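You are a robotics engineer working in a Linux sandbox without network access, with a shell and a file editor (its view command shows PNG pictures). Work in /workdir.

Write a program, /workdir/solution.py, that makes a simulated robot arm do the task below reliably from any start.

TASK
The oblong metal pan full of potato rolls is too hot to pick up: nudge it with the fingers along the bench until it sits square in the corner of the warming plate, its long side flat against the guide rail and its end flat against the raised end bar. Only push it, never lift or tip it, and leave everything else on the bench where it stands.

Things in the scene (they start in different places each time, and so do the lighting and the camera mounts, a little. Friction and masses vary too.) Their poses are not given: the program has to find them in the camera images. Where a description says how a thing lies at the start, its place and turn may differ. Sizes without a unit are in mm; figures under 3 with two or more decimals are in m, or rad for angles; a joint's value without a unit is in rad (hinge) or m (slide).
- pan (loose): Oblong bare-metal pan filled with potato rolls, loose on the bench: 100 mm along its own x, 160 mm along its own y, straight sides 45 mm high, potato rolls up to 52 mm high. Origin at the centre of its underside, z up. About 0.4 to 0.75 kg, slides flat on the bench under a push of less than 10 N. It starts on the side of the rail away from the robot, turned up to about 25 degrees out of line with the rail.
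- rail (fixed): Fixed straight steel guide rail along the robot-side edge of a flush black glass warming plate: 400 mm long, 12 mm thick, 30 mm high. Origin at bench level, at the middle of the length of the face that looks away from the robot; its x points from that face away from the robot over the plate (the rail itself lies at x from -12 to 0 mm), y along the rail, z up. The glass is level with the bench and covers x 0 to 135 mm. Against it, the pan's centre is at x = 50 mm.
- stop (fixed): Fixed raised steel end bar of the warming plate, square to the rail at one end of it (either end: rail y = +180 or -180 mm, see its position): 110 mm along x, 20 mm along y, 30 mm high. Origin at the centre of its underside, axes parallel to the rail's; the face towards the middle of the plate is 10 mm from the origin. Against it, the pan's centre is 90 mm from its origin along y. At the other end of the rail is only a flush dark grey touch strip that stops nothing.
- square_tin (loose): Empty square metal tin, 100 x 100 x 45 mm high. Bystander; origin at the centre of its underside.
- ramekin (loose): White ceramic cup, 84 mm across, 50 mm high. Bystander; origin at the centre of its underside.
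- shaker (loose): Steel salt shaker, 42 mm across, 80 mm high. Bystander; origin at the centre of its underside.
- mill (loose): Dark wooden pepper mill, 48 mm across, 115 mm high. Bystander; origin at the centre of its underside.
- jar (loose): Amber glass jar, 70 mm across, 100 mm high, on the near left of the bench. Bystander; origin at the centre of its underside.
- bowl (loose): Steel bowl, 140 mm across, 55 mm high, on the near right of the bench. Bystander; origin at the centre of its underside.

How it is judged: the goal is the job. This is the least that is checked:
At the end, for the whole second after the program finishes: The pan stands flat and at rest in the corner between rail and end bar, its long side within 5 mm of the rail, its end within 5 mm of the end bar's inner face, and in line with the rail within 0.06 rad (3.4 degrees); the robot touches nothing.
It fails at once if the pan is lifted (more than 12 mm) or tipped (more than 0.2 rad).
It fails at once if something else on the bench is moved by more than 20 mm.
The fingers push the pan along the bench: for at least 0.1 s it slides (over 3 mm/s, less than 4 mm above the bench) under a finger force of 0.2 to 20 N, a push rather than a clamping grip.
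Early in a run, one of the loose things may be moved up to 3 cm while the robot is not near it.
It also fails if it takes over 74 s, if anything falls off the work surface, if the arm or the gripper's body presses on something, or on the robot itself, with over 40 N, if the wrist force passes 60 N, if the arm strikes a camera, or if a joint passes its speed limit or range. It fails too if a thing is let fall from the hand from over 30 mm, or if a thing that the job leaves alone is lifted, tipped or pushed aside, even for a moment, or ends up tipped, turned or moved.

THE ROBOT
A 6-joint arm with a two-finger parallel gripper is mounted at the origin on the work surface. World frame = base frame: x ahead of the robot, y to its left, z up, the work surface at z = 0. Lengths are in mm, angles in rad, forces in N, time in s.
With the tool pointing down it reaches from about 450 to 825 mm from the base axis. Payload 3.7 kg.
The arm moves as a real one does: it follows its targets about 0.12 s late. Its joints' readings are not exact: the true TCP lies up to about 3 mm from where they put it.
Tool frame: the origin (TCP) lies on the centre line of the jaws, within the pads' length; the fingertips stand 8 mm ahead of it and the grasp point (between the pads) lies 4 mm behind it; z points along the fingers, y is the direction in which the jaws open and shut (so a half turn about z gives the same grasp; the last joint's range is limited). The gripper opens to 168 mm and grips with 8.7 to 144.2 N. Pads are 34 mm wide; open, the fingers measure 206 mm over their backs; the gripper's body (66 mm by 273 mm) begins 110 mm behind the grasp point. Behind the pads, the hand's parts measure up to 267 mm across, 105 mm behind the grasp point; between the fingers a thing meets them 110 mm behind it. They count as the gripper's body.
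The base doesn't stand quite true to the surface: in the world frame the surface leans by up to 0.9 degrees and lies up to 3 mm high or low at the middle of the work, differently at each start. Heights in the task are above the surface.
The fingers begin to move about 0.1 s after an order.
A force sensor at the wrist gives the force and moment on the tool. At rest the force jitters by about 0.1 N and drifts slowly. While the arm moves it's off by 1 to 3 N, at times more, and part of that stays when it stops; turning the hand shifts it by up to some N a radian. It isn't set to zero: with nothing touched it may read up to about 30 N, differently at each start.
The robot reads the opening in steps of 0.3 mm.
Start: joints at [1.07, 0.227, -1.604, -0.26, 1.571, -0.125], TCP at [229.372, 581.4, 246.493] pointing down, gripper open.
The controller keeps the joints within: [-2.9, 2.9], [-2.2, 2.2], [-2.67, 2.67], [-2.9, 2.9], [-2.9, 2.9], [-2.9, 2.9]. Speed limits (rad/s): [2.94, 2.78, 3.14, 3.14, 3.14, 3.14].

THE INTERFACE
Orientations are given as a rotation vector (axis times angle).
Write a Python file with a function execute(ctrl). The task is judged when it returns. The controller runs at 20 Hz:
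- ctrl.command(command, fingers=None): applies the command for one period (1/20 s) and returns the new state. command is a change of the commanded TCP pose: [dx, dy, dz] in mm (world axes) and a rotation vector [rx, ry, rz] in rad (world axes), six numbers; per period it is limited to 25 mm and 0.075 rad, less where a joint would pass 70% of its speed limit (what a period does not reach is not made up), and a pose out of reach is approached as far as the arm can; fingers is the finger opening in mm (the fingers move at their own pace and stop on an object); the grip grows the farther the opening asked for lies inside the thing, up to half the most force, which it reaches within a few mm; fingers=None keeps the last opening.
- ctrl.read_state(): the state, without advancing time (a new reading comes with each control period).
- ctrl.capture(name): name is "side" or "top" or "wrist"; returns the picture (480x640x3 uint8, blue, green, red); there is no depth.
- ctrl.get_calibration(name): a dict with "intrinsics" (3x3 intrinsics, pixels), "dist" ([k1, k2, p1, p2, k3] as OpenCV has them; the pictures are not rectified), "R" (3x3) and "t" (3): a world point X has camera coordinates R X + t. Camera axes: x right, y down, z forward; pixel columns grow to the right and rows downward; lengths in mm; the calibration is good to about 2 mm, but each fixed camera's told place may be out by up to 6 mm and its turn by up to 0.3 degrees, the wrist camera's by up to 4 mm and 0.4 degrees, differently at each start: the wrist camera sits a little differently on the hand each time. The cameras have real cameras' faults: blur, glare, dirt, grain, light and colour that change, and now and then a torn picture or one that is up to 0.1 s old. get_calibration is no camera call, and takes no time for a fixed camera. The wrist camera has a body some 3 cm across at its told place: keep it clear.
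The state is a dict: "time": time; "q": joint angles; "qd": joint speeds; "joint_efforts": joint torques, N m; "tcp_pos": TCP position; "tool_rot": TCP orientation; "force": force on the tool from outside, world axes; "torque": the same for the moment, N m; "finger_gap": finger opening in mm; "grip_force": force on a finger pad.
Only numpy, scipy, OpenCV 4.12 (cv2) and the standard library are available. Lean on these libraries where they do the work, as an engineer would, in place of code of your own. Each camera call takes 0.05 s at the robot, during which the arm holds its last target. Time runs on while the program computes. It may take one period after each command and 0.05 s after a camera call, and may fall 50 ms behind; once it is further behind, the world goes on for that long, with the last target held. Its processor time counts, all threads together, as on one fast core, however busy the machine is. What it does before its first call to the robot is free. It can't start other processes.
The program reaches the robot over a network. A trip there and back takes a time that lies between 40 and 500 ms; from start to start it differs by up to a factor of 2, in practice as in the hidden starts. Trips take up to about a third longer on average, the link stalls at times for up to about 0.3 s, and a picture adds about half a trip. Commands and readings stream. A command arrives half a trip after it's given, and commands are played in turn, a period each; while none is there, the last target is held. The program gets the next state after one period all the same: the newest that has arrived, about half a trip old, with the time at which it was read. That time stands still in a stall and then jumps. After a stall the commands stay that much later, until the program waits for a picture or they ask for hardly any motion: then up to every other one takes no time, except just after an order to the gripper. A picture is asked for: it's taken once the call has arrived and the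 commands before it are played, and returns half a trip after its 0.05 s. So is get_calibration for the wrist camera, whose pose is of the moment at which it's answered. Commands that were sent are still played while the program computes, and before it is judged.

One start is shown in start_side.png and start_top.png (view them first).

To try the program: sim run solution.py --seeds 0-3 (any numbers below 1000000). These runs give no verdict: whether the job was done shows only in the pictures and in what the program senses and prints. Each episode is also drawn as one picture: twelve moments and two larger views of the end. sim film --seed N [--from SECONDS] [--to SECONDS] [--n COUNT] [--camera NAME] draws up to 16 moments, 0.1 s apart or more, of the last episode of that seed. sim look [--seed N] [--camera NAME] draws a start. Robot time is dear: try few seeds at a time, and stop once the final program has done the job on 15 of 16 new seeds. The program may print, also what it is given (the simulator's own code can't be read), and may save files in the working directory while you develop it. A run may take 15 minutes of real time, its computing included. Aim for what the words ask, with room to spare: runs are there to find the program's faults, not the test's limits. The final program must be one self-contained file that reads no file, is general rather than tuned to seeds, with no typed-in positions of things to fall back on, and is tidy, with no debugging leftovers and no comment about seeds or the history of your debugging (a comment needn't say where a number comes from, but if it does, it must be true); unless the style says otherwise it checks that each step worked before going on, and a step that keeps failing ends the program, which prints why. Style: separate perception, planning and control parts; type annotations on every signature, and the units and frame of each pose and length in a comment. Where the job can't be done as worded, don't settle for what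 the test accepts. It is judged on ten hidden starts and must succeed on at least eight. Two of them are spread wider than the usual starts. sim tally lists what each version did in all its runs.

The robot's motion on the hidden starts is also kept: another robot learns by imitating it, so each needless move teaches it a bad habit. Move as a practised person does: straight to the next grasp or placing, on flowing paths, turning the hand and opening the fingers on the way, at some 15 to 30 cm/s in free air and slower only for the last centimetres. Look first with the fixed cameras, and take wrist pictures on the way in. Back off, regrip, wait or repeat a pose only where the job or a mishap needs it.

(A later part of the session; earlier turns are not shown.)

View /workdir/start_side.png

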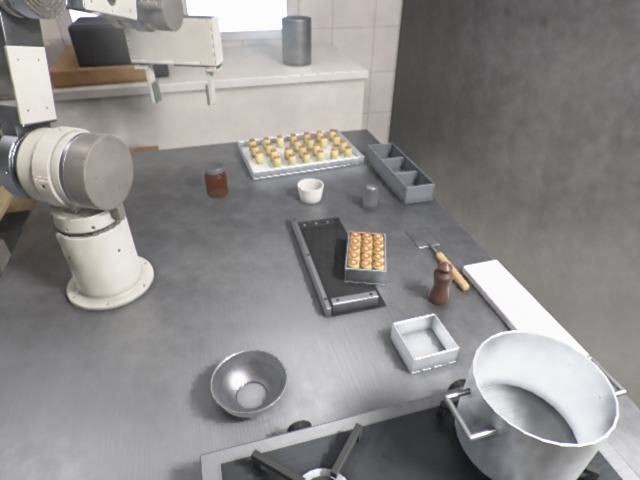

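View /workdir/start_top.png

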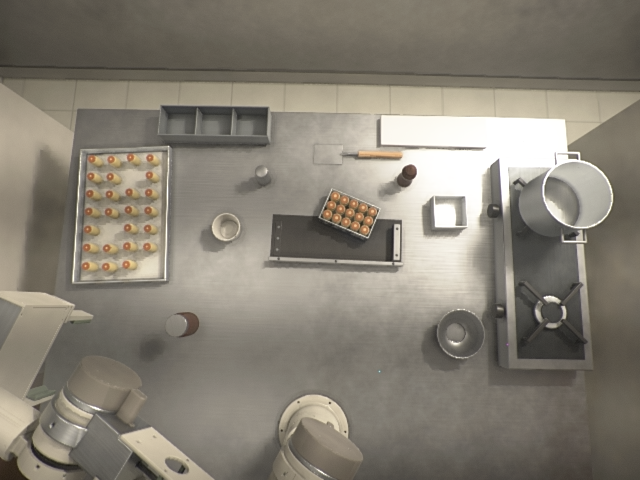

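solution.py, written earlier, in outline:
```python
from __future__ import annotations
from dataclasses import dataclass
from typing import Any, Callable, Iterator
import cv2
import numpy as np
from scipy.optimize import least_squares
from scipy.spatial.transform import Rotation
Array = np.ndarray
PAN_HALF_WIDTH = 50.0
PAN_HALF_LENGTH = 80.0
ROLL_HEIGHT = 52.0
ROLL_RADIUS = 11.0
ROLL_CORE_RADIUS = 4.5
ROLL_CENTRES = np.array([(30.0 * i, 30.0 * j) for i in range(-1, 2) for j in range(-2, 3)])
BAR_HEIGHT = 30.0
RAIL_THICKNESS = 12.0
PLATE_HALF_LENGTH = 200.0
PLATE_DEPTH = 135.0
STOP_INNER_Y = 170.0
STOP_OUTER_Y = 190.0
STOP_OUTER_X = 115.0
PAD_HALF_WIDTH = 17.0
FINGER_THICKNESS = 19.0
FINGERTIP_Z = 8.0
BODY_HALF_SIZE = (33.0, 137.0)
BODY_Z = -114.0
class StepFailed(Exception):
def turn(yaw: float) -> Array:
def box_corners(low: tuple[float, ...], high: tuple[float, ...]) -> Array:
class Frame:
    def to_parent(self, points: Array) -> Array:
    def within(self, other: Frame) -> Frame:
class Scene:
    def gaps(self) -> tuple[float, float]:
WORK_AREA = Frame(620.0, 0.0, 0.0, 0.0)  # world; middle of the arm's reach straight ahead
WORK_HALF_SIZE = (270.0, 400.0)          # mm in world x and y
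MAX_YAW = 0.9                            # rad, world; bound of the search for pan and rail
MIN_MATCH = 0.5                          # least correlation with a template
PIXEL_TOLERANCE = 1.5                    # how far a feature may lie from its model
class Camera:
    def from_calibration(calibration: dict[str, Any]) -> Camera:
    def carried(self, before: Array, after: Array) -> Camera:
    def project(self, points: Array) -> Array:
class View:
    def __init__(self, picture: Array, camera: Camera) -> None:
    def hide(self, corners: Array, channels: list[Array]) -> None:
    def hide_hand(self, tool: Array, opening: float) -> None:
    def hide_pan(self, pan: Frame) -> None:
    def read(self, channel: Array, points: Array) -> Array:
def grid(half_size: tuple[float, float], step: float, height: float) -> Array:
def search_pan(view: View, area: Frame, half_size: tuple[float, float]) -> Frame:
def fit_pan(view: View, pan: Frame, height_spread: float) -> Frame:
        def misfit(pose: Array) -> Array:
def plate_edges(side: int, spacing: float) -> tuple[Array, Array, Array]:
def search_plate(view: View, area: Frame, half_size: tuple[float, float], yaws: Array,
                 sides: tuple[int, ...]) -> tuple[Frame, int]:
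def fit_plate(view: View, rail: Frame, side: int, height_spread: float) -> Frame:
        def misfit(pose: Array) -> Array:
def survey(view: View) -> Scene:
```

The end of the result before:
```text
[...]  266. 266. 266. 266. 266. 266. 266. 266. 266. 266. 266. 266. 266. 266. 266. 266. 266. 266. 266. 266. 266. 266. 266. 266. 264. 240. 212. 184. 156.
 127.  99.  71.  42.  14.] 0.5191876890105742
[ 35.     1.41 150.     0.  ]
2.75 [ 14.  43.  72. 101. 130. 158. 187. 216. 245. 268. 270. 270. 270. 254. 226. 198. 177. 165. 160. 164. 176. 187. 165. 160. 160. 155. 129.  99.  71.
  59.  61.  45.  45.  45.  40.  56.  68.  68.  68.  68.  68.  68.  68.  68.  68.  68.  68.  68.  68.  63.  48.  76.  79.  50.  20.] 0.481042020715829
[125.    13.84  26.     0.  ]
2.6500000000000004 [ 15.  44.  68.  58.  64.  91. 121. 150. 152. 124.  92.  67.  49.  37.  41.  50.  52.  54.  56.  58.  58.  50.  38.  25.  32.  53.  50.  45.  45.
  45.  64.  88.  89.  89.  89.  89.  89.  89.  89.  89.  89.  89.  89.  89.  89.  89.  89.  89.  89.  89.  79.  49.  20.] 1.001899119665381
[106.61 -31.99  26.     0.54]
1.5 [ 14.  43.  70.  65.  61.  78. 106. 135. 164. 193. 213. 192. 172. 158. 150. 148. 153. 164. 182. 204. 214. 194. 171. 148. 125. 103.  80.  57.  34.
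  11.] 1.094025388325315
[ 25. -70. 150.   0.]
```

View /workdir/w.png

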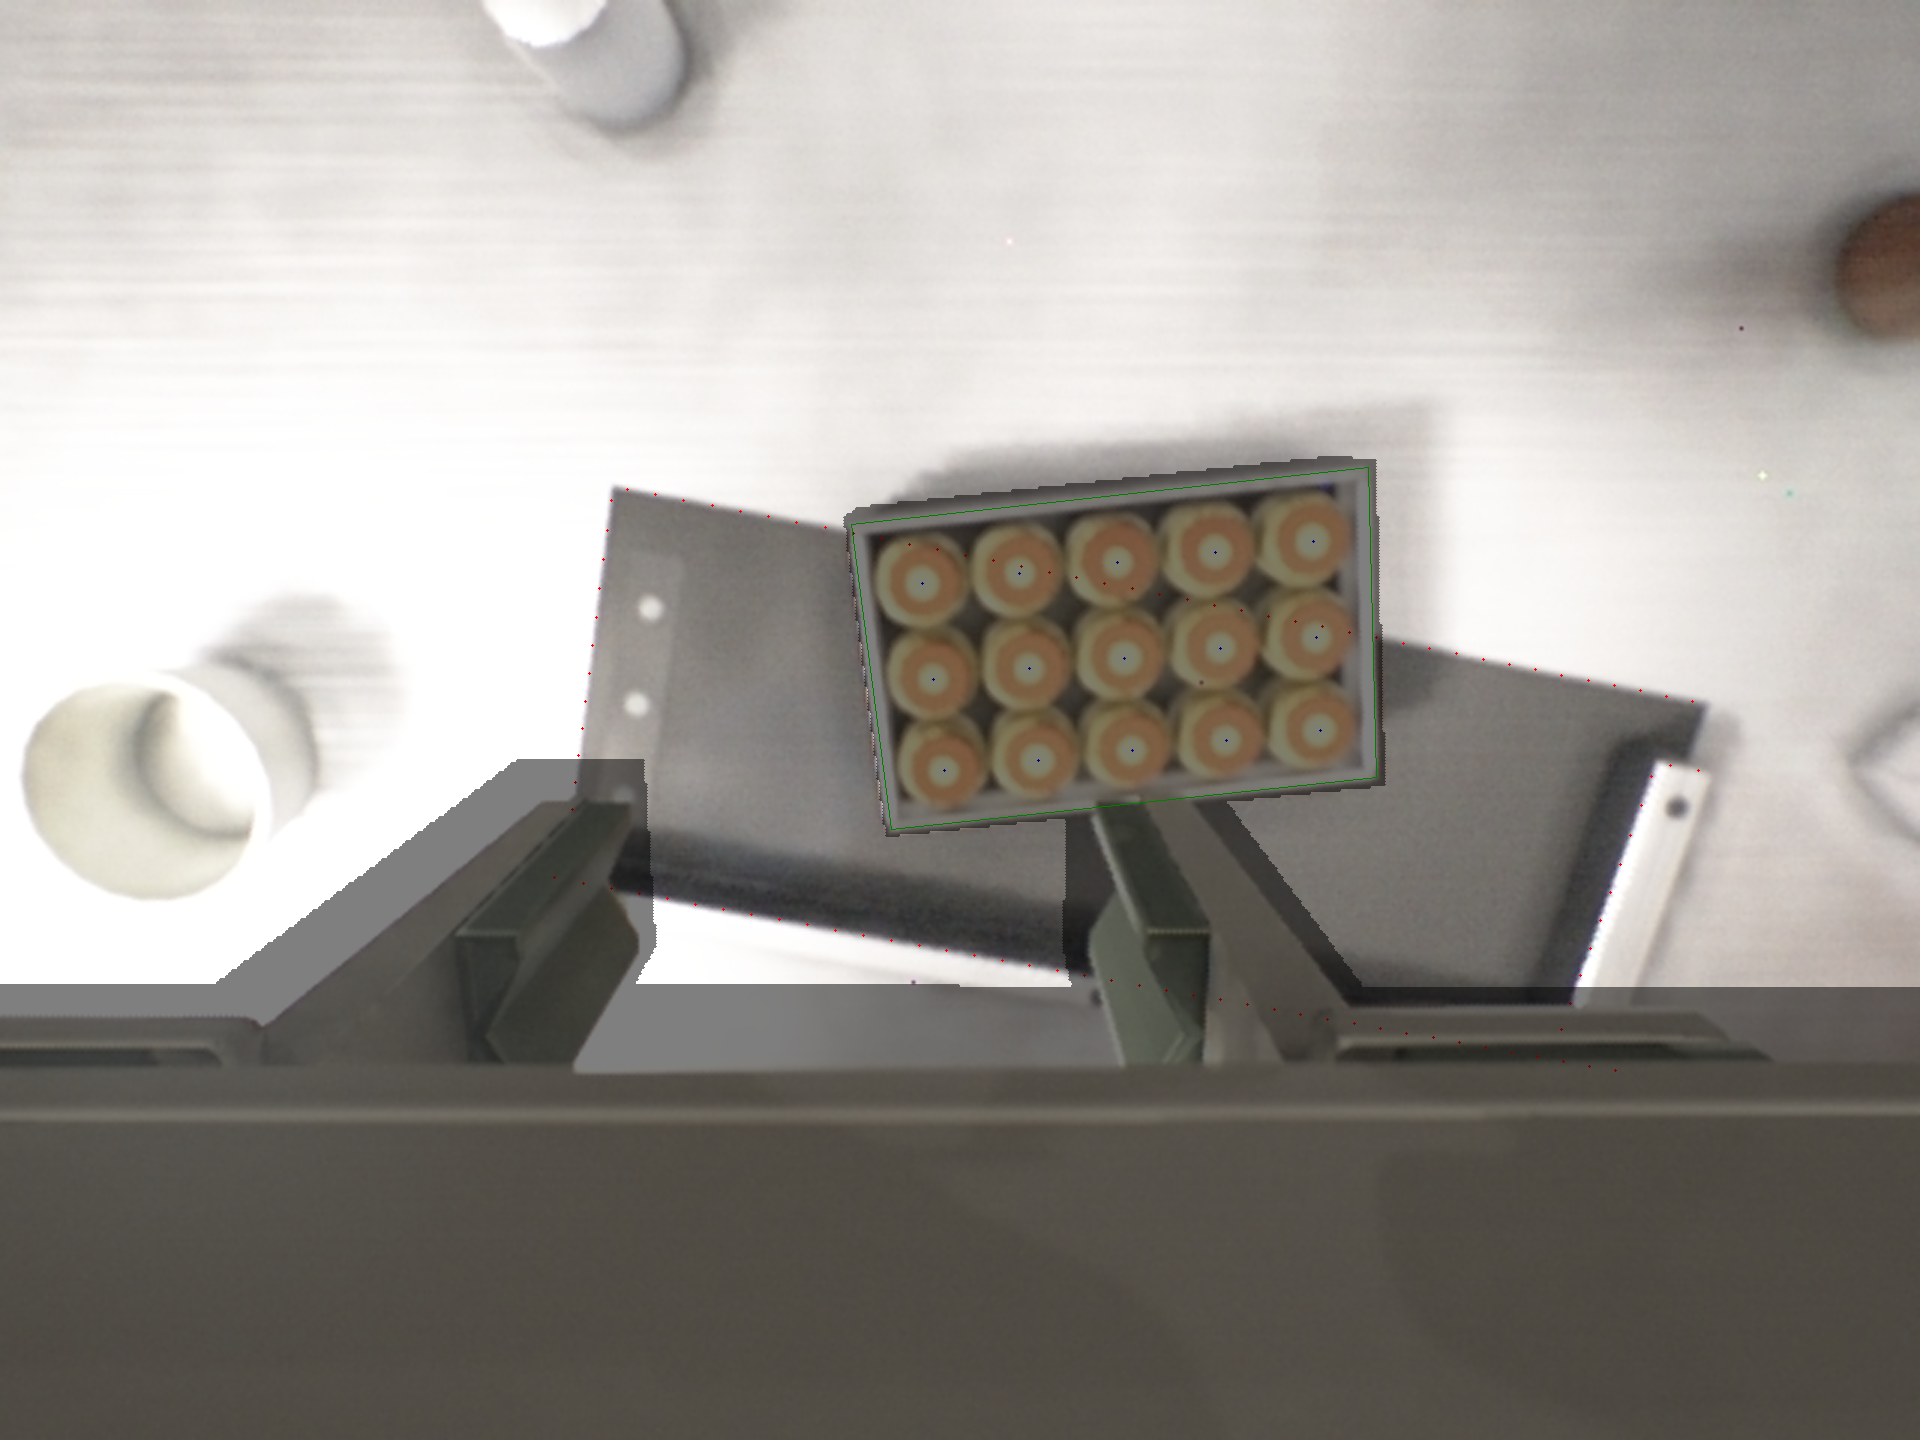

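```bash
cd /workdir; sim run dev.py --seeds 0 | sed 's/np.float64//g'; cat > tl.py <<'E'
import pickle,sys,glob,numpy as np
from solution import *
np.set_printoptions(precision=1,suppress=True,linewidth=170)
L=pickle.load(open(sys.argv[1] if len(sys.argv)>1 else sorted(glob.glob('data/r*'))[-1],'rb'))
tg=hand_pose(L[0][2]);f0=None
for k,a,s in L:
    if k=='cmd':
        tg=tg+np.r_[a[:3],a[5]]
        if s['tcp_pos'][2]<60:
            if f0 is None:f0=s['force']
            print(round(s['time'],2),s['tcp_pos'],tg[:3]-s['tcp_pos'],s['force']-f0,round(s['finger_gap'],1),round(s['grip_force'],1))
    else: print(k,a,s['time'] if k=='state' else '')
E
python3 tl.py
```

```text
seed 0: ran (17.07 s, 0.82 s of it while the program computed)
  peaks (forces smoothed over 0.04 s; joint_speed as a share of its limit): {'wrist_N': 10.31, 'joint_speed': 0.29}
  printed:
      pan rms 0.04 15
      agree [98 28 80] [98 28 80]
    Scene(pan=Frame(x=(579.7084374465002), y=(-71.93646556904854), z=(0.0001441589334094043), yaw=(0.10468817517104782)), rail=Frame(x=(460.0425236218999), y=(-71.50649571952391), z=(1.3344000231904558), yaw=(-0.19917086988615923)), side=-1)
      pan rms 0.17 15
      agree [59 28 77] [60 28 77]
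    Scene(pan=Frame(x=(575.8737888373745), y=(-72.45175058466062), z=(1.0583533597434365), yaw=(0.10645619944297217)), rail=Frame(x=(456.4748542497192), y=(-69.81032434195343), z=(-0.01904981327603295), yaw=(-0.19690148847402691)), side=-1)
      seat rail 6.75 [ 6.6  7.3  5.3  5.2  4.8  5.3  6.4  6.6  6.9  6.8  6.6  6.5  6.6  6.4
      6.4  6.2  6.1  6.   6.   6.1  6.   5.9  6.   5.8  5.8  5.7  8.6  9.8
     11.4]
      seat end bar 11.5 [11.7 11.1 10.8 10.1  9.7 10.4 11.1 11.8 11.5 11.9 11.9 11.9 11.7 11.6
     11.7 11.8 11.6 11.8 11.6 11.7 11.8 11.7 11.9 11.8 11.9 11.9 11.7 11.9
     11.8 11.7 11.7 11.9 11.8 11.6 11.8 11.3 11.3 11.4 11.3 11.4 11.3 11.4
     13.  13.5 14.6 15.8 16.4 17.4]
      pan rms 0.22 13
      agree [ 34   3 111] [ 36   5 111]
    Scene(pan=Frame(x=(488.3556416405814), y=(-169.17322229110806), z=(0.0879430588159012), yaw=(-0.2027056202205824)), rail=Frame(x=(455.74271419113563), y=(-68.30834404999209), z=(0.9712092722566051), yaw=(-0.19761337218414762)), side=-1) ((2.188363249733529), (-2.24434152781409))
    data/r000_5090.pkl
seed 0 drawn, picture: /workdir/pics/film_2_0.png
1 run
state None 0.0
cal wrist 
pic top 
cal top 
pic wrist 
state None 4.2333
5.89 [658.3 -63.8  51.4] [ -3.1  -0.2 -23.3] [0. 0. 0.] 90.1 0.0
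5.93 [658.2 -63.8  45.2] [ -5.4  -0.4 -18.7] [ 0.8  0.9 -0.2] 90.1 0.0
5.99 [657.8 -63.7  37.1] [ -7.9  -0.9 -11.1] [ 1.   1.1 -0.9] 90.1 0.0
6.04 [656.7 -63.5  31.3] [-9.  -1.3 -5.3] [ 1.1  0.3 -1.4] 90.1 0.0
6.08 [655.2 -63.2  27.6] [-9.7 -1.8 -1.6] [ 0.8  1.3 -2.4] 90.1 0.0
6.13 [652.8 -63.1  24.9] [-9.6 -2.2  1. ] [-0.   0.8 -1.7] 90.1 0.0
6.19 [649.9 -63.3  24. ] [-8.5 -2.6  2. ] [-0.2  0.6 -1.7] 90.1 0.0
6.24 [647.8 -63.8  24.7] [-9.  -3.4  1.3] [-0.6  0.8 -1.1] 90.1 0.0
6.28 [646.8 -64.2  25.6] [-10.9  -4.5   0.4] [-0.4  0.8 -0.4] 90.1 0.0
6.33 [645.  -65.   27.2] [-12.2  -5.3  -1.2] [-0.1  0.7  0.4] 90.1 0.0
6.39 [643.  -65.8  28.1] [-13.3  -5.8  -2.1] [ 1.5  0.8 -0.7] 90.1 0.5
6.44 [640.6 -66.9  28. ] [-14.   -6.1  -2.1] [1.8 1.3 1.4] 90.1 0.8
6.49 [637.8 -68.2  27.8] [-14.3  -6.1  -1.8] [1.7 1.  1.3] 90.1 0.8
6.54 [634.5 -69.7  27.3] [-14.1  -5.8  -1.3] [1.4 0.4 1.4] 90.1 0.8
6.58 [631.7 -71.   27. ] [-14.4  -5.7  -1. ] [1.2 0.4 1. ] 90.1 0.7
6.63 [628.4 -72.5  26.8] [-14.3  -5.3  -0.8] [1.4 0.6 1.1] 90.1 0.7
6.69 [624.8 -74.1  26.8] [-13.9  -4.8  -0.8] [2.4 0.5 0.9] 90.1 0.7
6.74 [621.6 -75.4  26.8] [-13.9  -4.5  -0.8] [1.3 0.3 0.8] 90.1 0.7
6.79 [618.5 -76.6  26.8] [-14.   -4.2  -0.8] [1.4 0.1 0.4] 90.1 0.7
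6.83 [615.8 -77.6  26.8] [-14.6  -4.1  -0.8] [1.7 0.1 0.6] 90.1 0.7
6.89 [612.1 -78.8  26.8] [-14.1  -3.7  -0.8] [ 1.6 -0.   1.3] 90.1 0.7
6.94 [608.9 -79.9  26.8] [-14.   -3.3  -0.8] [1.5 0.2 0.8] 90.1 0.7
6.99 [605.7 -80.8  26.8] [-13.2  -2.6  -0.8] [1.8 0.  0.7] 90.1 0.7
7.03 [603.1 -81.6  26.8] [-14.2  -1.1  -0.8] [ 1.9 -0.5  0.7] 90.1 0.7
7.08 [599.8 -82.4  26.8] [-14.8   0.5  -0.8] [1.5 0.  0.7] 90.1 0.7
7.14 [596.3 -83.2  26.8] [-13.7   1.8  -0.8] [ 1.3 -0.1  0.9] 90.1 0.7
7.18 [593.9 -83.4  26.8] [-12.2   2.2  -0.8] [ 1.8 -0.3  1.2] 90.1 0.8
7.22 [591.3 -83.3  26.8] [-9.9  2.1 -0.8] [ 2.4 -0.7  1.7] 90.1 0.9
7.29 [586.6 -82.4  26.5] [-5.5  1.3 -0.5] [ 0.5 -0.4  0.8] 90.1 0.7
7.34 [583.8 -81.7  26.5] [-2.9  0.6 -0.5] [ 0.4 -0.2  0.3] 90.1 0.6
7.38 [582.6 -81.3  26.5] [-2.   0.3 -0.5] [ 0.1  0.2 -1.2] 90.1 0.4
7.44 [581.6 -81.1  26.6] [-1.2  0.1 -0.6] [ 0.6 -0.  -1.3] 90.1 0.5
7.48 [581.5 -81.   26.6] [-1.3  0.1 -0.6] [ 1.6 -0.3  0.4] 90.1 0.7
7.53 [581.5 -81.   26.6] [-1.6  0.1 -0.6] [ 1.8 -0.3  0.9] 90.1 0.8
7.59 [581.3 -81.   26.5] [-1.6  0.1 -0.5] [ 2.1 -0.4  1.5] 90.1 0.8
7.64 [581.  -80.9  26.2] [-1.5  0.1 -0.2] [ 2.  -0.3  1.3] 90.1 0.8
7.69 [580.5 -80.7  26. ] [-1.3  0.   0. ] [ 1.9 -0.1  1.3] 90.1 0.8
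7.74 [580.1 -80.6  25.9] [-1.2 -0.   0.1] [ 1.8 -0.1  1.2] 90.1 0.8
7.78 [579.9 -80.6  25.8] [-1.2 -0.1  0.1] [ 1.9 -0.   0.5] 90.1 0.7
7.84 [579.5 -80.5  25.9] [-1.1 -0.1  0.1] [ 1.7 -0.2  0.3] 90.1 0.7
7.89 [579.2 -80.4  25.9] [-1.  -0.1  0.1] [ 1.7  0.  -0.1] 90.1 0.6
7.94 [578.9 -80.4  25.9] [-1.  -0.1  0.1] [ 1.5  0.2 -0.4] 90.1 0.6
7.99 [578.7 -80.4  25.9] [-0.9 -0.1  0.1] [ 1.3 -0.1 -0.8] 90.1 0.6
8.03 [578.5 -80.3  25.9] [-1.  -0.1  0.1] [ 1.3 -0.1 -0.9] 90.1 0.6
8.09 [578.2 -80.3  25.9] [-0.9 -0.   0.1] [ 1.4  0.2 -1. ] 90.1 0.5
8.13 [578.  -80.3  25.9] [-0.9 -0.   0.1] [ 1.4 -0.  -1.5] 90.1 0.5
8.19 [577.7 -80.2  25.9] [-0.9 -0.   0.1] [ 1.3  0.1 -1.2] 90.1 0.5
8.24 [577.5 -80.2  25.9] [-0.9  0.   0. ] [ 1.1 -0.  -1.1] 90.1 0.5
8.29 [577.3 -80.2  26. ] [-1.  0.  0.] [ 1.2  0.  -1.4] 90.1 0.5
8.34 [577.  -80.1  26. ] [-1.  0. -0.] [ 1.  -0.1 -1. ] 90.1 0.5
8.39 [576.8 -80.1  26. ] [-1.   0.  -0.1] [ 1.  -0.2 -1.2] 90.1 0.5
8.43 [576.6 -80.1  26.1] [-1.1  0.1 -0.1] [ 1.  -0.2 -1.2] 90.1 0.5
8.49 [576.5 -80.1  26.2] [-1.2  0.1 -0.2] [ 3.7 -1.  -2.4] 90.1 1.8
8.53 [576.5 -80.1  26.3] [-1.4  0.2 -0.3] [ 4.9 -1.  -2.4] 90.1 2.5
8.58 [576.4 -80.1  26.5] [-1.6  0.3 -0.5] [ 6.5 -1.3 -2.6] 90.1 3.3
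8.63 [576.4 -80.2  26.7] [-0.9  0.5 -0.7] [ 7.9 -1.2 -2.9] 90.1 3.9
8.69 [576.4 -80.2  26.9] [ 1.3  1.1 -1. ] [ 9.4 -1.  -2.9] 90.1 4.7
8.72 [576.4 -80.2  27.1] [ 4.5  2.1 -1.1] [10.6 -1.  -3. ] 90.1 5.2
8.79 [576.4 -80.2  27.2] [ 6.7  3.9 -1.2] [ 9.1 -0.8 -3.1] 90.1 4.4
8.84 [576.5 -80.1  27.1] [ 7.8  6.9 -1.1] [ 0.7 -0.8 -1.8] 90.1 0.8
8.88 [577.1 -79.9  26.9] [ 8.1 11.  -0.9] [-1.1 -0.  -0.8] 90.1 0.0
8.93 [579.2 -79.1  26.9] [ 7.1 16.2 -0.9] [-1.1 -0.7 -0.2] 90.1 0.0
8.99 [582.1 -77.3  26.8] [ 5.7 21.7 -0.8] [ 0.6 -1.4  0.6] 90.1 0.0
9.04 [583.8 -74.4  26.3] [ 5.5 26.2 -0.4] [ 0.4 -1.5  0.1] 90.1 0.0
9.09 [584.7 -70.1  25.8] [ 5.7 28.   0.2] [-0.4 -1.7 -0.3] 90.1 0.0
9.14 [585.7 -64.4  25.5] [ 5.2 26.9  0.4] [ 0.  -1.2 -0.3] 90.1 0.0
9.19 [587.1 -57.5  25.7] [ 3.9 23.4  0.3] [-0.  -1.3 -0.5] 90.1 0.0
9.23 [588.4 -51.4  25.9] [ 2.  19.7  0. ] [-0.   0.4 -0.6] 90.1 0.0
9.28 [589.9 -44.3  26.2] [-0.5 14.2 -0.2] [ 0.7  1.  -0.1] 90.1 0.0
9.34 [590.8 -37.6  26.3] [-3.1  8.7 -0.3] [ 1.1  1.8 -0.3] 90.1 0.0
9.38 [591.  -34.1  26.2] [-5.2  6.8 -0.2] [-0.1  1.6 -0.8] 90.1 0.0
9.44 [590.8 -31.   26. ] [-6.9  5.3 -0. ] [0.6 1.3 0.5] 90.1 0.0
9.45 [590.7 -30.6  25.9] [-8.8  6.8  0. ] [0.8 1.  0.1] 90.1 0.0
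9.53 [588.5 -28.2  25.4] [-8.6  6.3  0.6] [ 0.8  0.3 -0.7] 90.1 0.0
9.59 [586.4 -26.8  25.3] [-8.6  6.9  0.7] [ 0.5  0.2 -0.1] 90.1 0.0
9.64 [584.8 -25.7  25.4] [-9.1  7.8  0.6] [ 0.6 -0.2 -0.2] 90.1 0.0
9.68 [583.7 -24.7  25.6] [-9.8  8.6  0.4] [ 0.7 -0.  -0.1] 90.1 0.0
9.74 [581.9 -23.1  25.7] [-9.5  8.3  0.3] [ 0.3  0.2 -0.2] 90.1 0.0
9.78 [580.3 -21.7  25.7] [-9.1  6.8  0.3] [ 0.1  0.4 -0.3] 90.1 0.0
9.82 [578.6 -20.1  25.6] [-8.3  4.   0.4] [ 0.3  0.7 -0.5] 90.1 0.0
9.89 [575.9 -17.5  25.6] [-6.5 -1.   0.4] [-0.9  0.8 -0.5] 90.1 0.0
9.94 [574.1 -15.8  25.7] [-5.3 -5.2  0.3] [-0.5  1.8 -0.8] 90.1 0.0
9.99 [572.7 -14.7  25.8] [-4.3 -8.5  0.2] [-0.8  2.4 -0.7] 90.1 0.0
10.04 [571.5 -14.5  25.9] [ -3.6 -10.9   0.1] [-0.4  2.3 -0.4] 90.1 0.0
10.09 [570.6 -15.2  25.9] [ -3.1 -12.4   0.1] [-0.1  2.3 -0.1] 90.1 0.0
10.14 [569.8 -17.   25.9] [ -2.9 -13.7   0.1] [-0.2  2.2 -0.6] 90.1 0.0
10.19 [569.2 -19.5  25.9] [ -3.2 -15.4   0.1] [-0.3  1.8 -0.1] 90.1 0.0
10.23 [568.7 -21.8  25.9] [ -3.7 -17.5   0.1] [-0.6  1.4 -0.3] 90.1 0.0
10.29 [568.1 -25.   25.9] [ -4.  -18.6   0.1] [-0.1  1.  -0.2] 90.1 0.0
10.34 [567.6 -27.6  25.9] [ -4.4 -20.4   0.1] [ 0.4  4.  -0.7] 90.1 0.5
10.38 [567.  -30.2  25.9] [ -4.7 -22.1   0.1] [ 1.1  3.4 -1.1] 90.1 0.8
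10.43 [566.2 -34.   25.9] [ -4.9 -22.7   0. ] [ 1.7  3.  -1.4] 90.1 0.7
10.49 [565.2 -39.1  26. ] [ -4.7 -22.   -0. ] [ 1.1  2.1 -1.3] 90.1 0.6
10.53 [564.4 -42.9  26. ] [ -4.8 -22.6  -0. ] [ 1.1  2.  -1.1] 90.1 0.6
10.58 [563.4 -47.4  26.1] [ -4.8 -22.4  -0.1] [ 0.7  2.  -1.1] 90.1 0.6
10.64 [562.3 -52.7  26.1] [ -4.6 -21.5  -0.1] [ 1.   1.3 -1.3] 90.1 0.6
10.68 [561.5 -56.4  26.1] [ -4.8 -22.1  -0.1] [ 1.2  2.  -0.8] 90.1 0.6
10.73 [560.6 -60.7  26.1] [ -4.8 -22.1  -0.1] [ 1.1  1.9 -1.4] 90.1 0.6
10.78 [559.7 -65.1  26.1] [ -4.8 -22.1  -0.2] [ 0.5  1.8 -1.1] 90.1 0.6
10.84 [558.7 -70.2  26.2] [ -4.7 -21.5  -0.2] [ 1.   2.  -1.5] 90.1 0.6
10.89 [557.8 -74.5  26.2] [ -4.7 -21.5  -0.2] [ 1.5  2.  -1.1] 90.1 0.6
10.93 [557.2 -77.4  26.2] [ -5.  -23.   -0.2] [ 1.2  1.8 -1.5] 90.1 0.7
10.98 [556.1 -82.4  26.2] [ -4.8 -22.3  -0.2] [ 1.5  2.1 -1.2] 90.1 0.7
11.03 [555.2 -86.8  26.2] [ -4.8 -22.3  -0.2] [ 1.4  1.9 -1. ] 90.1 0.7
11.09 [554.1 -91.9  26.2] [ -4.7 -21.6  -0.2] [ 1.4  1.8 -1.1] 90.1 0.7
11.14 [553.2 -96.2  26.2] [ -4.6 -21.1  -0.2] [ 0.8  2.2 -0.8] 90.1 0.7
11.18 [552.4 -99.9  26.2] [ -4.3 -19.8  -0.2] [ 1.1  2.5 -1.4] 90.1 0.7
11.24 [ 551.3 -105.    26.2] [ -3.4 -15.7  -0.2] [ 1.3  2.5 -1.1] 90.1 0.7
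11.29 [ 550.4 -109.3   26.2] [ -2.6 -11.6  -0.2] [ 1.   1.9 -1. ] 90.1 0.7
11.33 [ 549.7 -112.9   26.2] [-1.8 -8.3 -0.2] [ 0.8  1.6 -1. ] 90.1 0.6
11.39 [ 548.7 -117.2   26.1] [-1.  -4.2 -0.2] [ 0.8  0.9 -0.7] 90.1 0.6
11.44 [ 548.2 -119.7   26.1] [-0.4 -1.9 -0.2] [ 0.8  0.4 -1.2] 90.1 0.5
11.48 [ 547.9 -120.9   26.1] [-0.2 -1.  -0.2] [ 0.9  1.2 -1.2] 90.1 0.6
11.54 [ 547.8 -121.4   26.1] [-0.2 -0.8 -0.2] [ 1.2  1.8 -1. ] 90.1 0.7
11.59 [ 547.8 -121.4   26.1] [-0.2 -1.  -0.2] [ 1.7  2.4 -0.7] 90.1 0.8
11.63 [ 547.8 -121.4   26.1] [-0.3 -1.3 -0.2] [ 1.4  2.2 -0.6] 90.1 0.7
11.69 [ 547.8 -121.4   26.1] [-0.3 -1.5 -0.2] [ 1.7  2.5 -0.7] 90.1 0.8
11.74 [ 547.8 -121.4   26.2] [-0.4 -1.7 -0.2] [ 1.8  2.5 -0.7] 90.1 0.8
11.79 [ 547.8 -121.6   26.1] [-0.4 -1.8 -0.2] [ 2.   2.5 -1. ] 90.1 0.8
11.84 [ 547.7 -121.8   26.1] [-0.4 -1.8 -0.2] [ 1.6  2.3 -0.7] 90.1 0.8
11.89 [ 547.6 -122.2   26.1] [-0.4 -1.7 -0.2] [ 2.1  2.2 -0.9] 90.1 0.7
11.93 [ 547.6 -122.5   26.1] [-0.3 -1.6 -0.2] [ 2.1  2.3 -0.8] 90.1 0.7
11.99 [ 547.5 -122.8   26.1] [-0.3 -1.5 -0.2] [ 1.9  2.4 -0.9] 90.1 0.7
12.04 [ 547.4 -123.1   26.1] [-0.3 -1.4 -0.2] [ 1.8  2.2 -1. ] 90.1 0.7
12.07 [ 547.4 -123.3   26.1] [-0.3 -1.5 -0.2] [ 1.6  2.5 -0.9] 90.1 0.7
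12.13 [ 547.3 -123.7   26.1] [-0.3 -1.4 -0.2] [ 1.6  2.3 -1. ] 90.1 0.7
12.18 [ 547.2 -123.9   26.1] [-0.3 -1.4 -0.2] [ 1.7  2.4 -1. ] 90.1 0.7
12.22 [ 547.2 -124.1   26.1] [-0.3 -1.4 -0.2] [ 1.6  2.5 -0.9] 90.1 0.7
12.28 [ 547.1 -124.4   26.1] [-0.3 -1.4 -0.2] [ 1.5  2.4 -1. ] 90.1 0.7
12.33 [ 547.1 -124.7   26.1] [-0.2 -1.4 -0.2] [ 1.6  2.6 -0.7] 90.1 0.7
12.39 [ 547.  -125.    26.1] [-0.2 -1.3 -0.2] [ 1.6  2.5 -0.9] 90.1 0.7
12.44 [ 547.  -125.2   26.1] [-0.2 -1.4 -0.2] [ 1.3  2.7 -0.8] 90.1 0.7
12.49 [ 546.9 -125.4   26.1] [-0.2 -1.4 -0.2] [ 1.7  2.6 -0.7] 90.1 0.7
12.54 [ 546.8 -125.7   26.1] [-0.2 -1.4 -0.2] [ 1.5  2.4 -0.8] 90.1 0.7
12.59 [ 546.8 -125.9   26.1] [-0.2 -1.4 -0.2] [ 1.5  2.6 -0.9] 90.1 0.7
12.64 [ 546.7 -126.1   26.1] [-0.2 -1.4 -0.2] [ 1.6  2.4 -0.7] 90.1 0.7
12.68 [ 546.7 -126.3   26.1] [-0.2 -1.5 -0.2] [ 1.7  2.4 -1. ] 90.1 0.7
12.73 [ 546.6 -126.6   26.1] [-0.2 -1.4 -0.2] [ 1.4  2.4 -0.9] 90.1 0.7
12.78 [ 546.6 -126.8   26.1] [-0.2 -1.4 -0.2] [ 1.6  2.5 -0.7] 90.1 0.7
12.83 [ 546.5 -127.1   26.1] [-0.2 -1.4 -0.2] [ 1.6  2.5 -0.6] 90.1 0.7
12.89 [ 546.5 -127.4   26.1] [-0.2 -1.4 -0.2] [ 1.6  2.3 -0.8] 90.1 0.7
12.93 [ 546.4 -127.6   26.1] [-0.2 -1.5 -0.2] [ 1.5  2.4 -1. ] 90.1 0.7
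12.99 [ 546.4 -127.9   26.2] [-0.2 -1.4 -0.2] [ 1.1  2.1 -1.1] 90.1 0.6
13.04 [ 546.4 -128.1   26.2] [-0.3 -1.4 -0.2] [ 0.8  2.2 -1.2] 90.1 0.6
13.09 [ 546.4 -128.4   26.2] [-0.3 -1.3 -0.3] [ 0.6  2.3 -1.3] 90.1 0.5
13.13 [ 546.3 -128.6   26.2] [-0.3 -1.4 -0.3] [ 0.5  2.2 -1.2] 90.1 0.5
13.18 [ 546.3 -128.9   26.2] [-0.3 -1.4 -0.2] [ 0.4  2.3 -1.3] 90.1 0.5
13.23 [ 546.2 -129.1   26.2] [-0.3 -1.4 -0.2] [ 0.4  2.2 -1.3] 90.1 0.5
13.28 [ 546.2 -129.3   26.2] [-0.3 -1.4 -0.2] [ 0.3  2.3 -1.1] 90.1 0.8
13.34 [ 546.2 -129.4   26.1] [-0.3 -1.6 -0.1] [ 0.5  3.9 -1. ] 90.1 1.4
13.38 [ 546.2 -129.4   26.1] [-0.4 -1.8 -0.1] [ 0.7  4.4 -0.9] 90.1 1.7
13.43 [ 546.2 -129.5   26.1] [-0.4 -2.  -0.1] [ 0.4  5.6 -0.6] 90.1 2.2
13.48 [ 546.2 -129.5   26.1] [-0.5 -2.2 -0.1] [ 0.6  6.7 -0.6] 90.1 2.8
13.53 [ 546.2 -129.6   26. ] [-0.5 -2.4 -0.1] [ 0.7  7.3 -0.4] 90.1 3.1
13.59 [ 546.2 -129.6   26. ] [-0.6 -2.6 -0. ] [ 0.8  8.3 -0.4] 90.1 3.6
13.64 [ 546.2 -129.6   26. ] [-0.1 -2.1  0.3] [ 0.8  8.9 -0.3] 90.1 4.0
13.69 [ 546.2 -129.7   26. ] [ 1.4 -0.7  1.1] [1.  9.9 0.1] 90.1 4.4
13.73 [ 546.2 -129.7   26. ] [3.9 1.5 2.5] [ 1.  10.4  0.2] 90.1 4.7
13.79 [ 546.2 -129.7   25.9] [5.8 3.2 4.5] [ 0.7 10.9  0.1] 90.1 5.0
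13.84 [ 546.2 -129.7   25.9] [6.7 4.1 7.3] [-0.2 10.9 -0.5] 90.1 4.9
13.88 [ 546.4 -129.6   26. ] [ 6.7  4.1 11.3] [-1.3  7.6 -3.1] 90.1 3.2
13.94 [ 547.3 -129.4   26.6] [ 5.7  3.9 16.2] [-1.6  2.8 -3. ] 90.1 1.0
13.99 [ 549.  -128.9   27.8] [ 4.1  3.4 22. ] [-0.6  0.6 -0.4] 90.1 0.0
14.03 [ 550.4 -127.8   29.3] [ 2.6  2.3 29. ] [ 0.3  1.5 -0.9] 90.1 0.0
14.09 [ 551.5 -126.3   32.2] [ 1.6  0.7 35.9] [ 0.   1.6 -1.3] 90.1 0.0
14.14 [ 551.6 -125.5   36.1] [ 1.3 -0.1 42.8] [ 0.   1.9 -2.4] 90.1 0.0
14.19 [ 551.6 -125.2   41.7] [ 0.2 -0.6 46.8] [-0.4  1.3 -2.1] 90.1 0.0
14.22 [ 551.6 -125.2   46.3] [-1.8 -1.  50.6] [-0.2  1.3 -2. ] 90.1 0.0
14.29 [ 551.8 -125.3   57.6] [-4.8 -1.5 46.7] [-0.1  1.4 -1.6] 90.1 0.0
pic wrist 
state None 15.5833
```

View /workdir/pics/film_2_0.png

```bash
cd /workdir; cat > rp.py <<'E'
# replay perception of recorded runs; draw wrist overlays
import pickle,sys,glob,time
from solution import *
def draw(img,cam,sc,k=3):
    im=cv2.resize(img,None,fx=k,fy=k,interpolation=cv2.INTER_CUBIC)
    P=lambda p:np.round((cam.project(p)+.5)*k-.5).astype(int)
    for p in P(sc.rail.to_parent(plate_edges(sc.side,10)[0])): cv2.circle(im,tuple(p),2,(0,0,255),-1)
    cv2.polylines(im,[P(sc.pan.to_parent(np.array([[50,80,45],[50,-80,45],[-50,-80,45],[-50,80,45.]])))],True,(0,255,0))
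    return im
def views(f):
    L=pickle.load(open(f,'rb'));s0=L[0][2];wc=[Camera.from_calibration(c) for k,a,c in L if k=='cal' and a=='wrist'][0]
    for i,(k,a,p) in enumerate(L):
        if k!='pic':continue
        if a=='wrist':
            s=L[i+1][2];v=View(p,wc.carried(tool_matrix(s0),tool_matrix(s)));v.hide_hand(tool_matrix(s),s['finger_gap'])
        else: v=View(p,Camera.from_calibration(L[i+1][2]))
        yield a,p,v
if __name__=='__main__':
  rows=[]
  for f in sys.argv[1:]:
    O=[]
    for a,p,v in views(f):
        try: sc=inspect(v,sc) if a=='wrist' else survey(v)
        except StepFailed as e: print(f,a,e)
        if a=='wrist':O.append(cv2.resize(draw(p,v.camera,sc)[:1140],(960,570),interpolation=cv2.INTER_AREA))
    print(f,np.round(sc.gaps(),1));rows.append(np.hstack([O[0],O[-1]]))
  cv2.imwrite('w.png',np.vstack(rows))
E
python3 rp.py data/r000*
```

View /workdir/w.png

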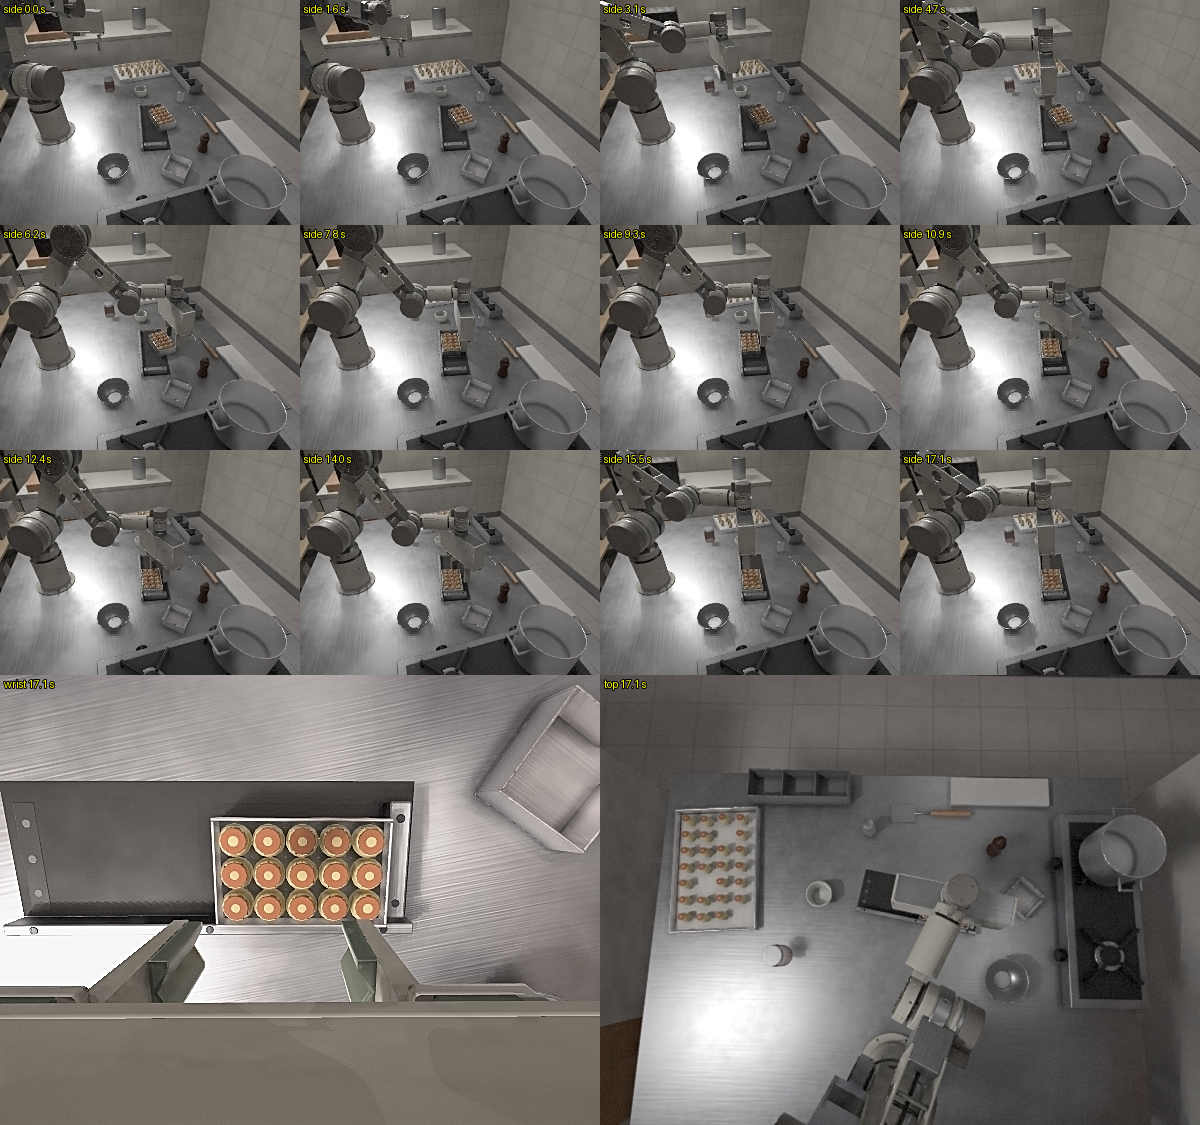

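```text
  pan rms 0.04 15
  agree [98 28 80] [98 28 80]
  pan rms 0.17 15
  agree [59 28 77] [60 28 77]
  pan rms 0.22 13
  agree [ 34   3 111] [ 36   5 111]
data/r000_5090.pkl [ 2.2 -2.2]
```

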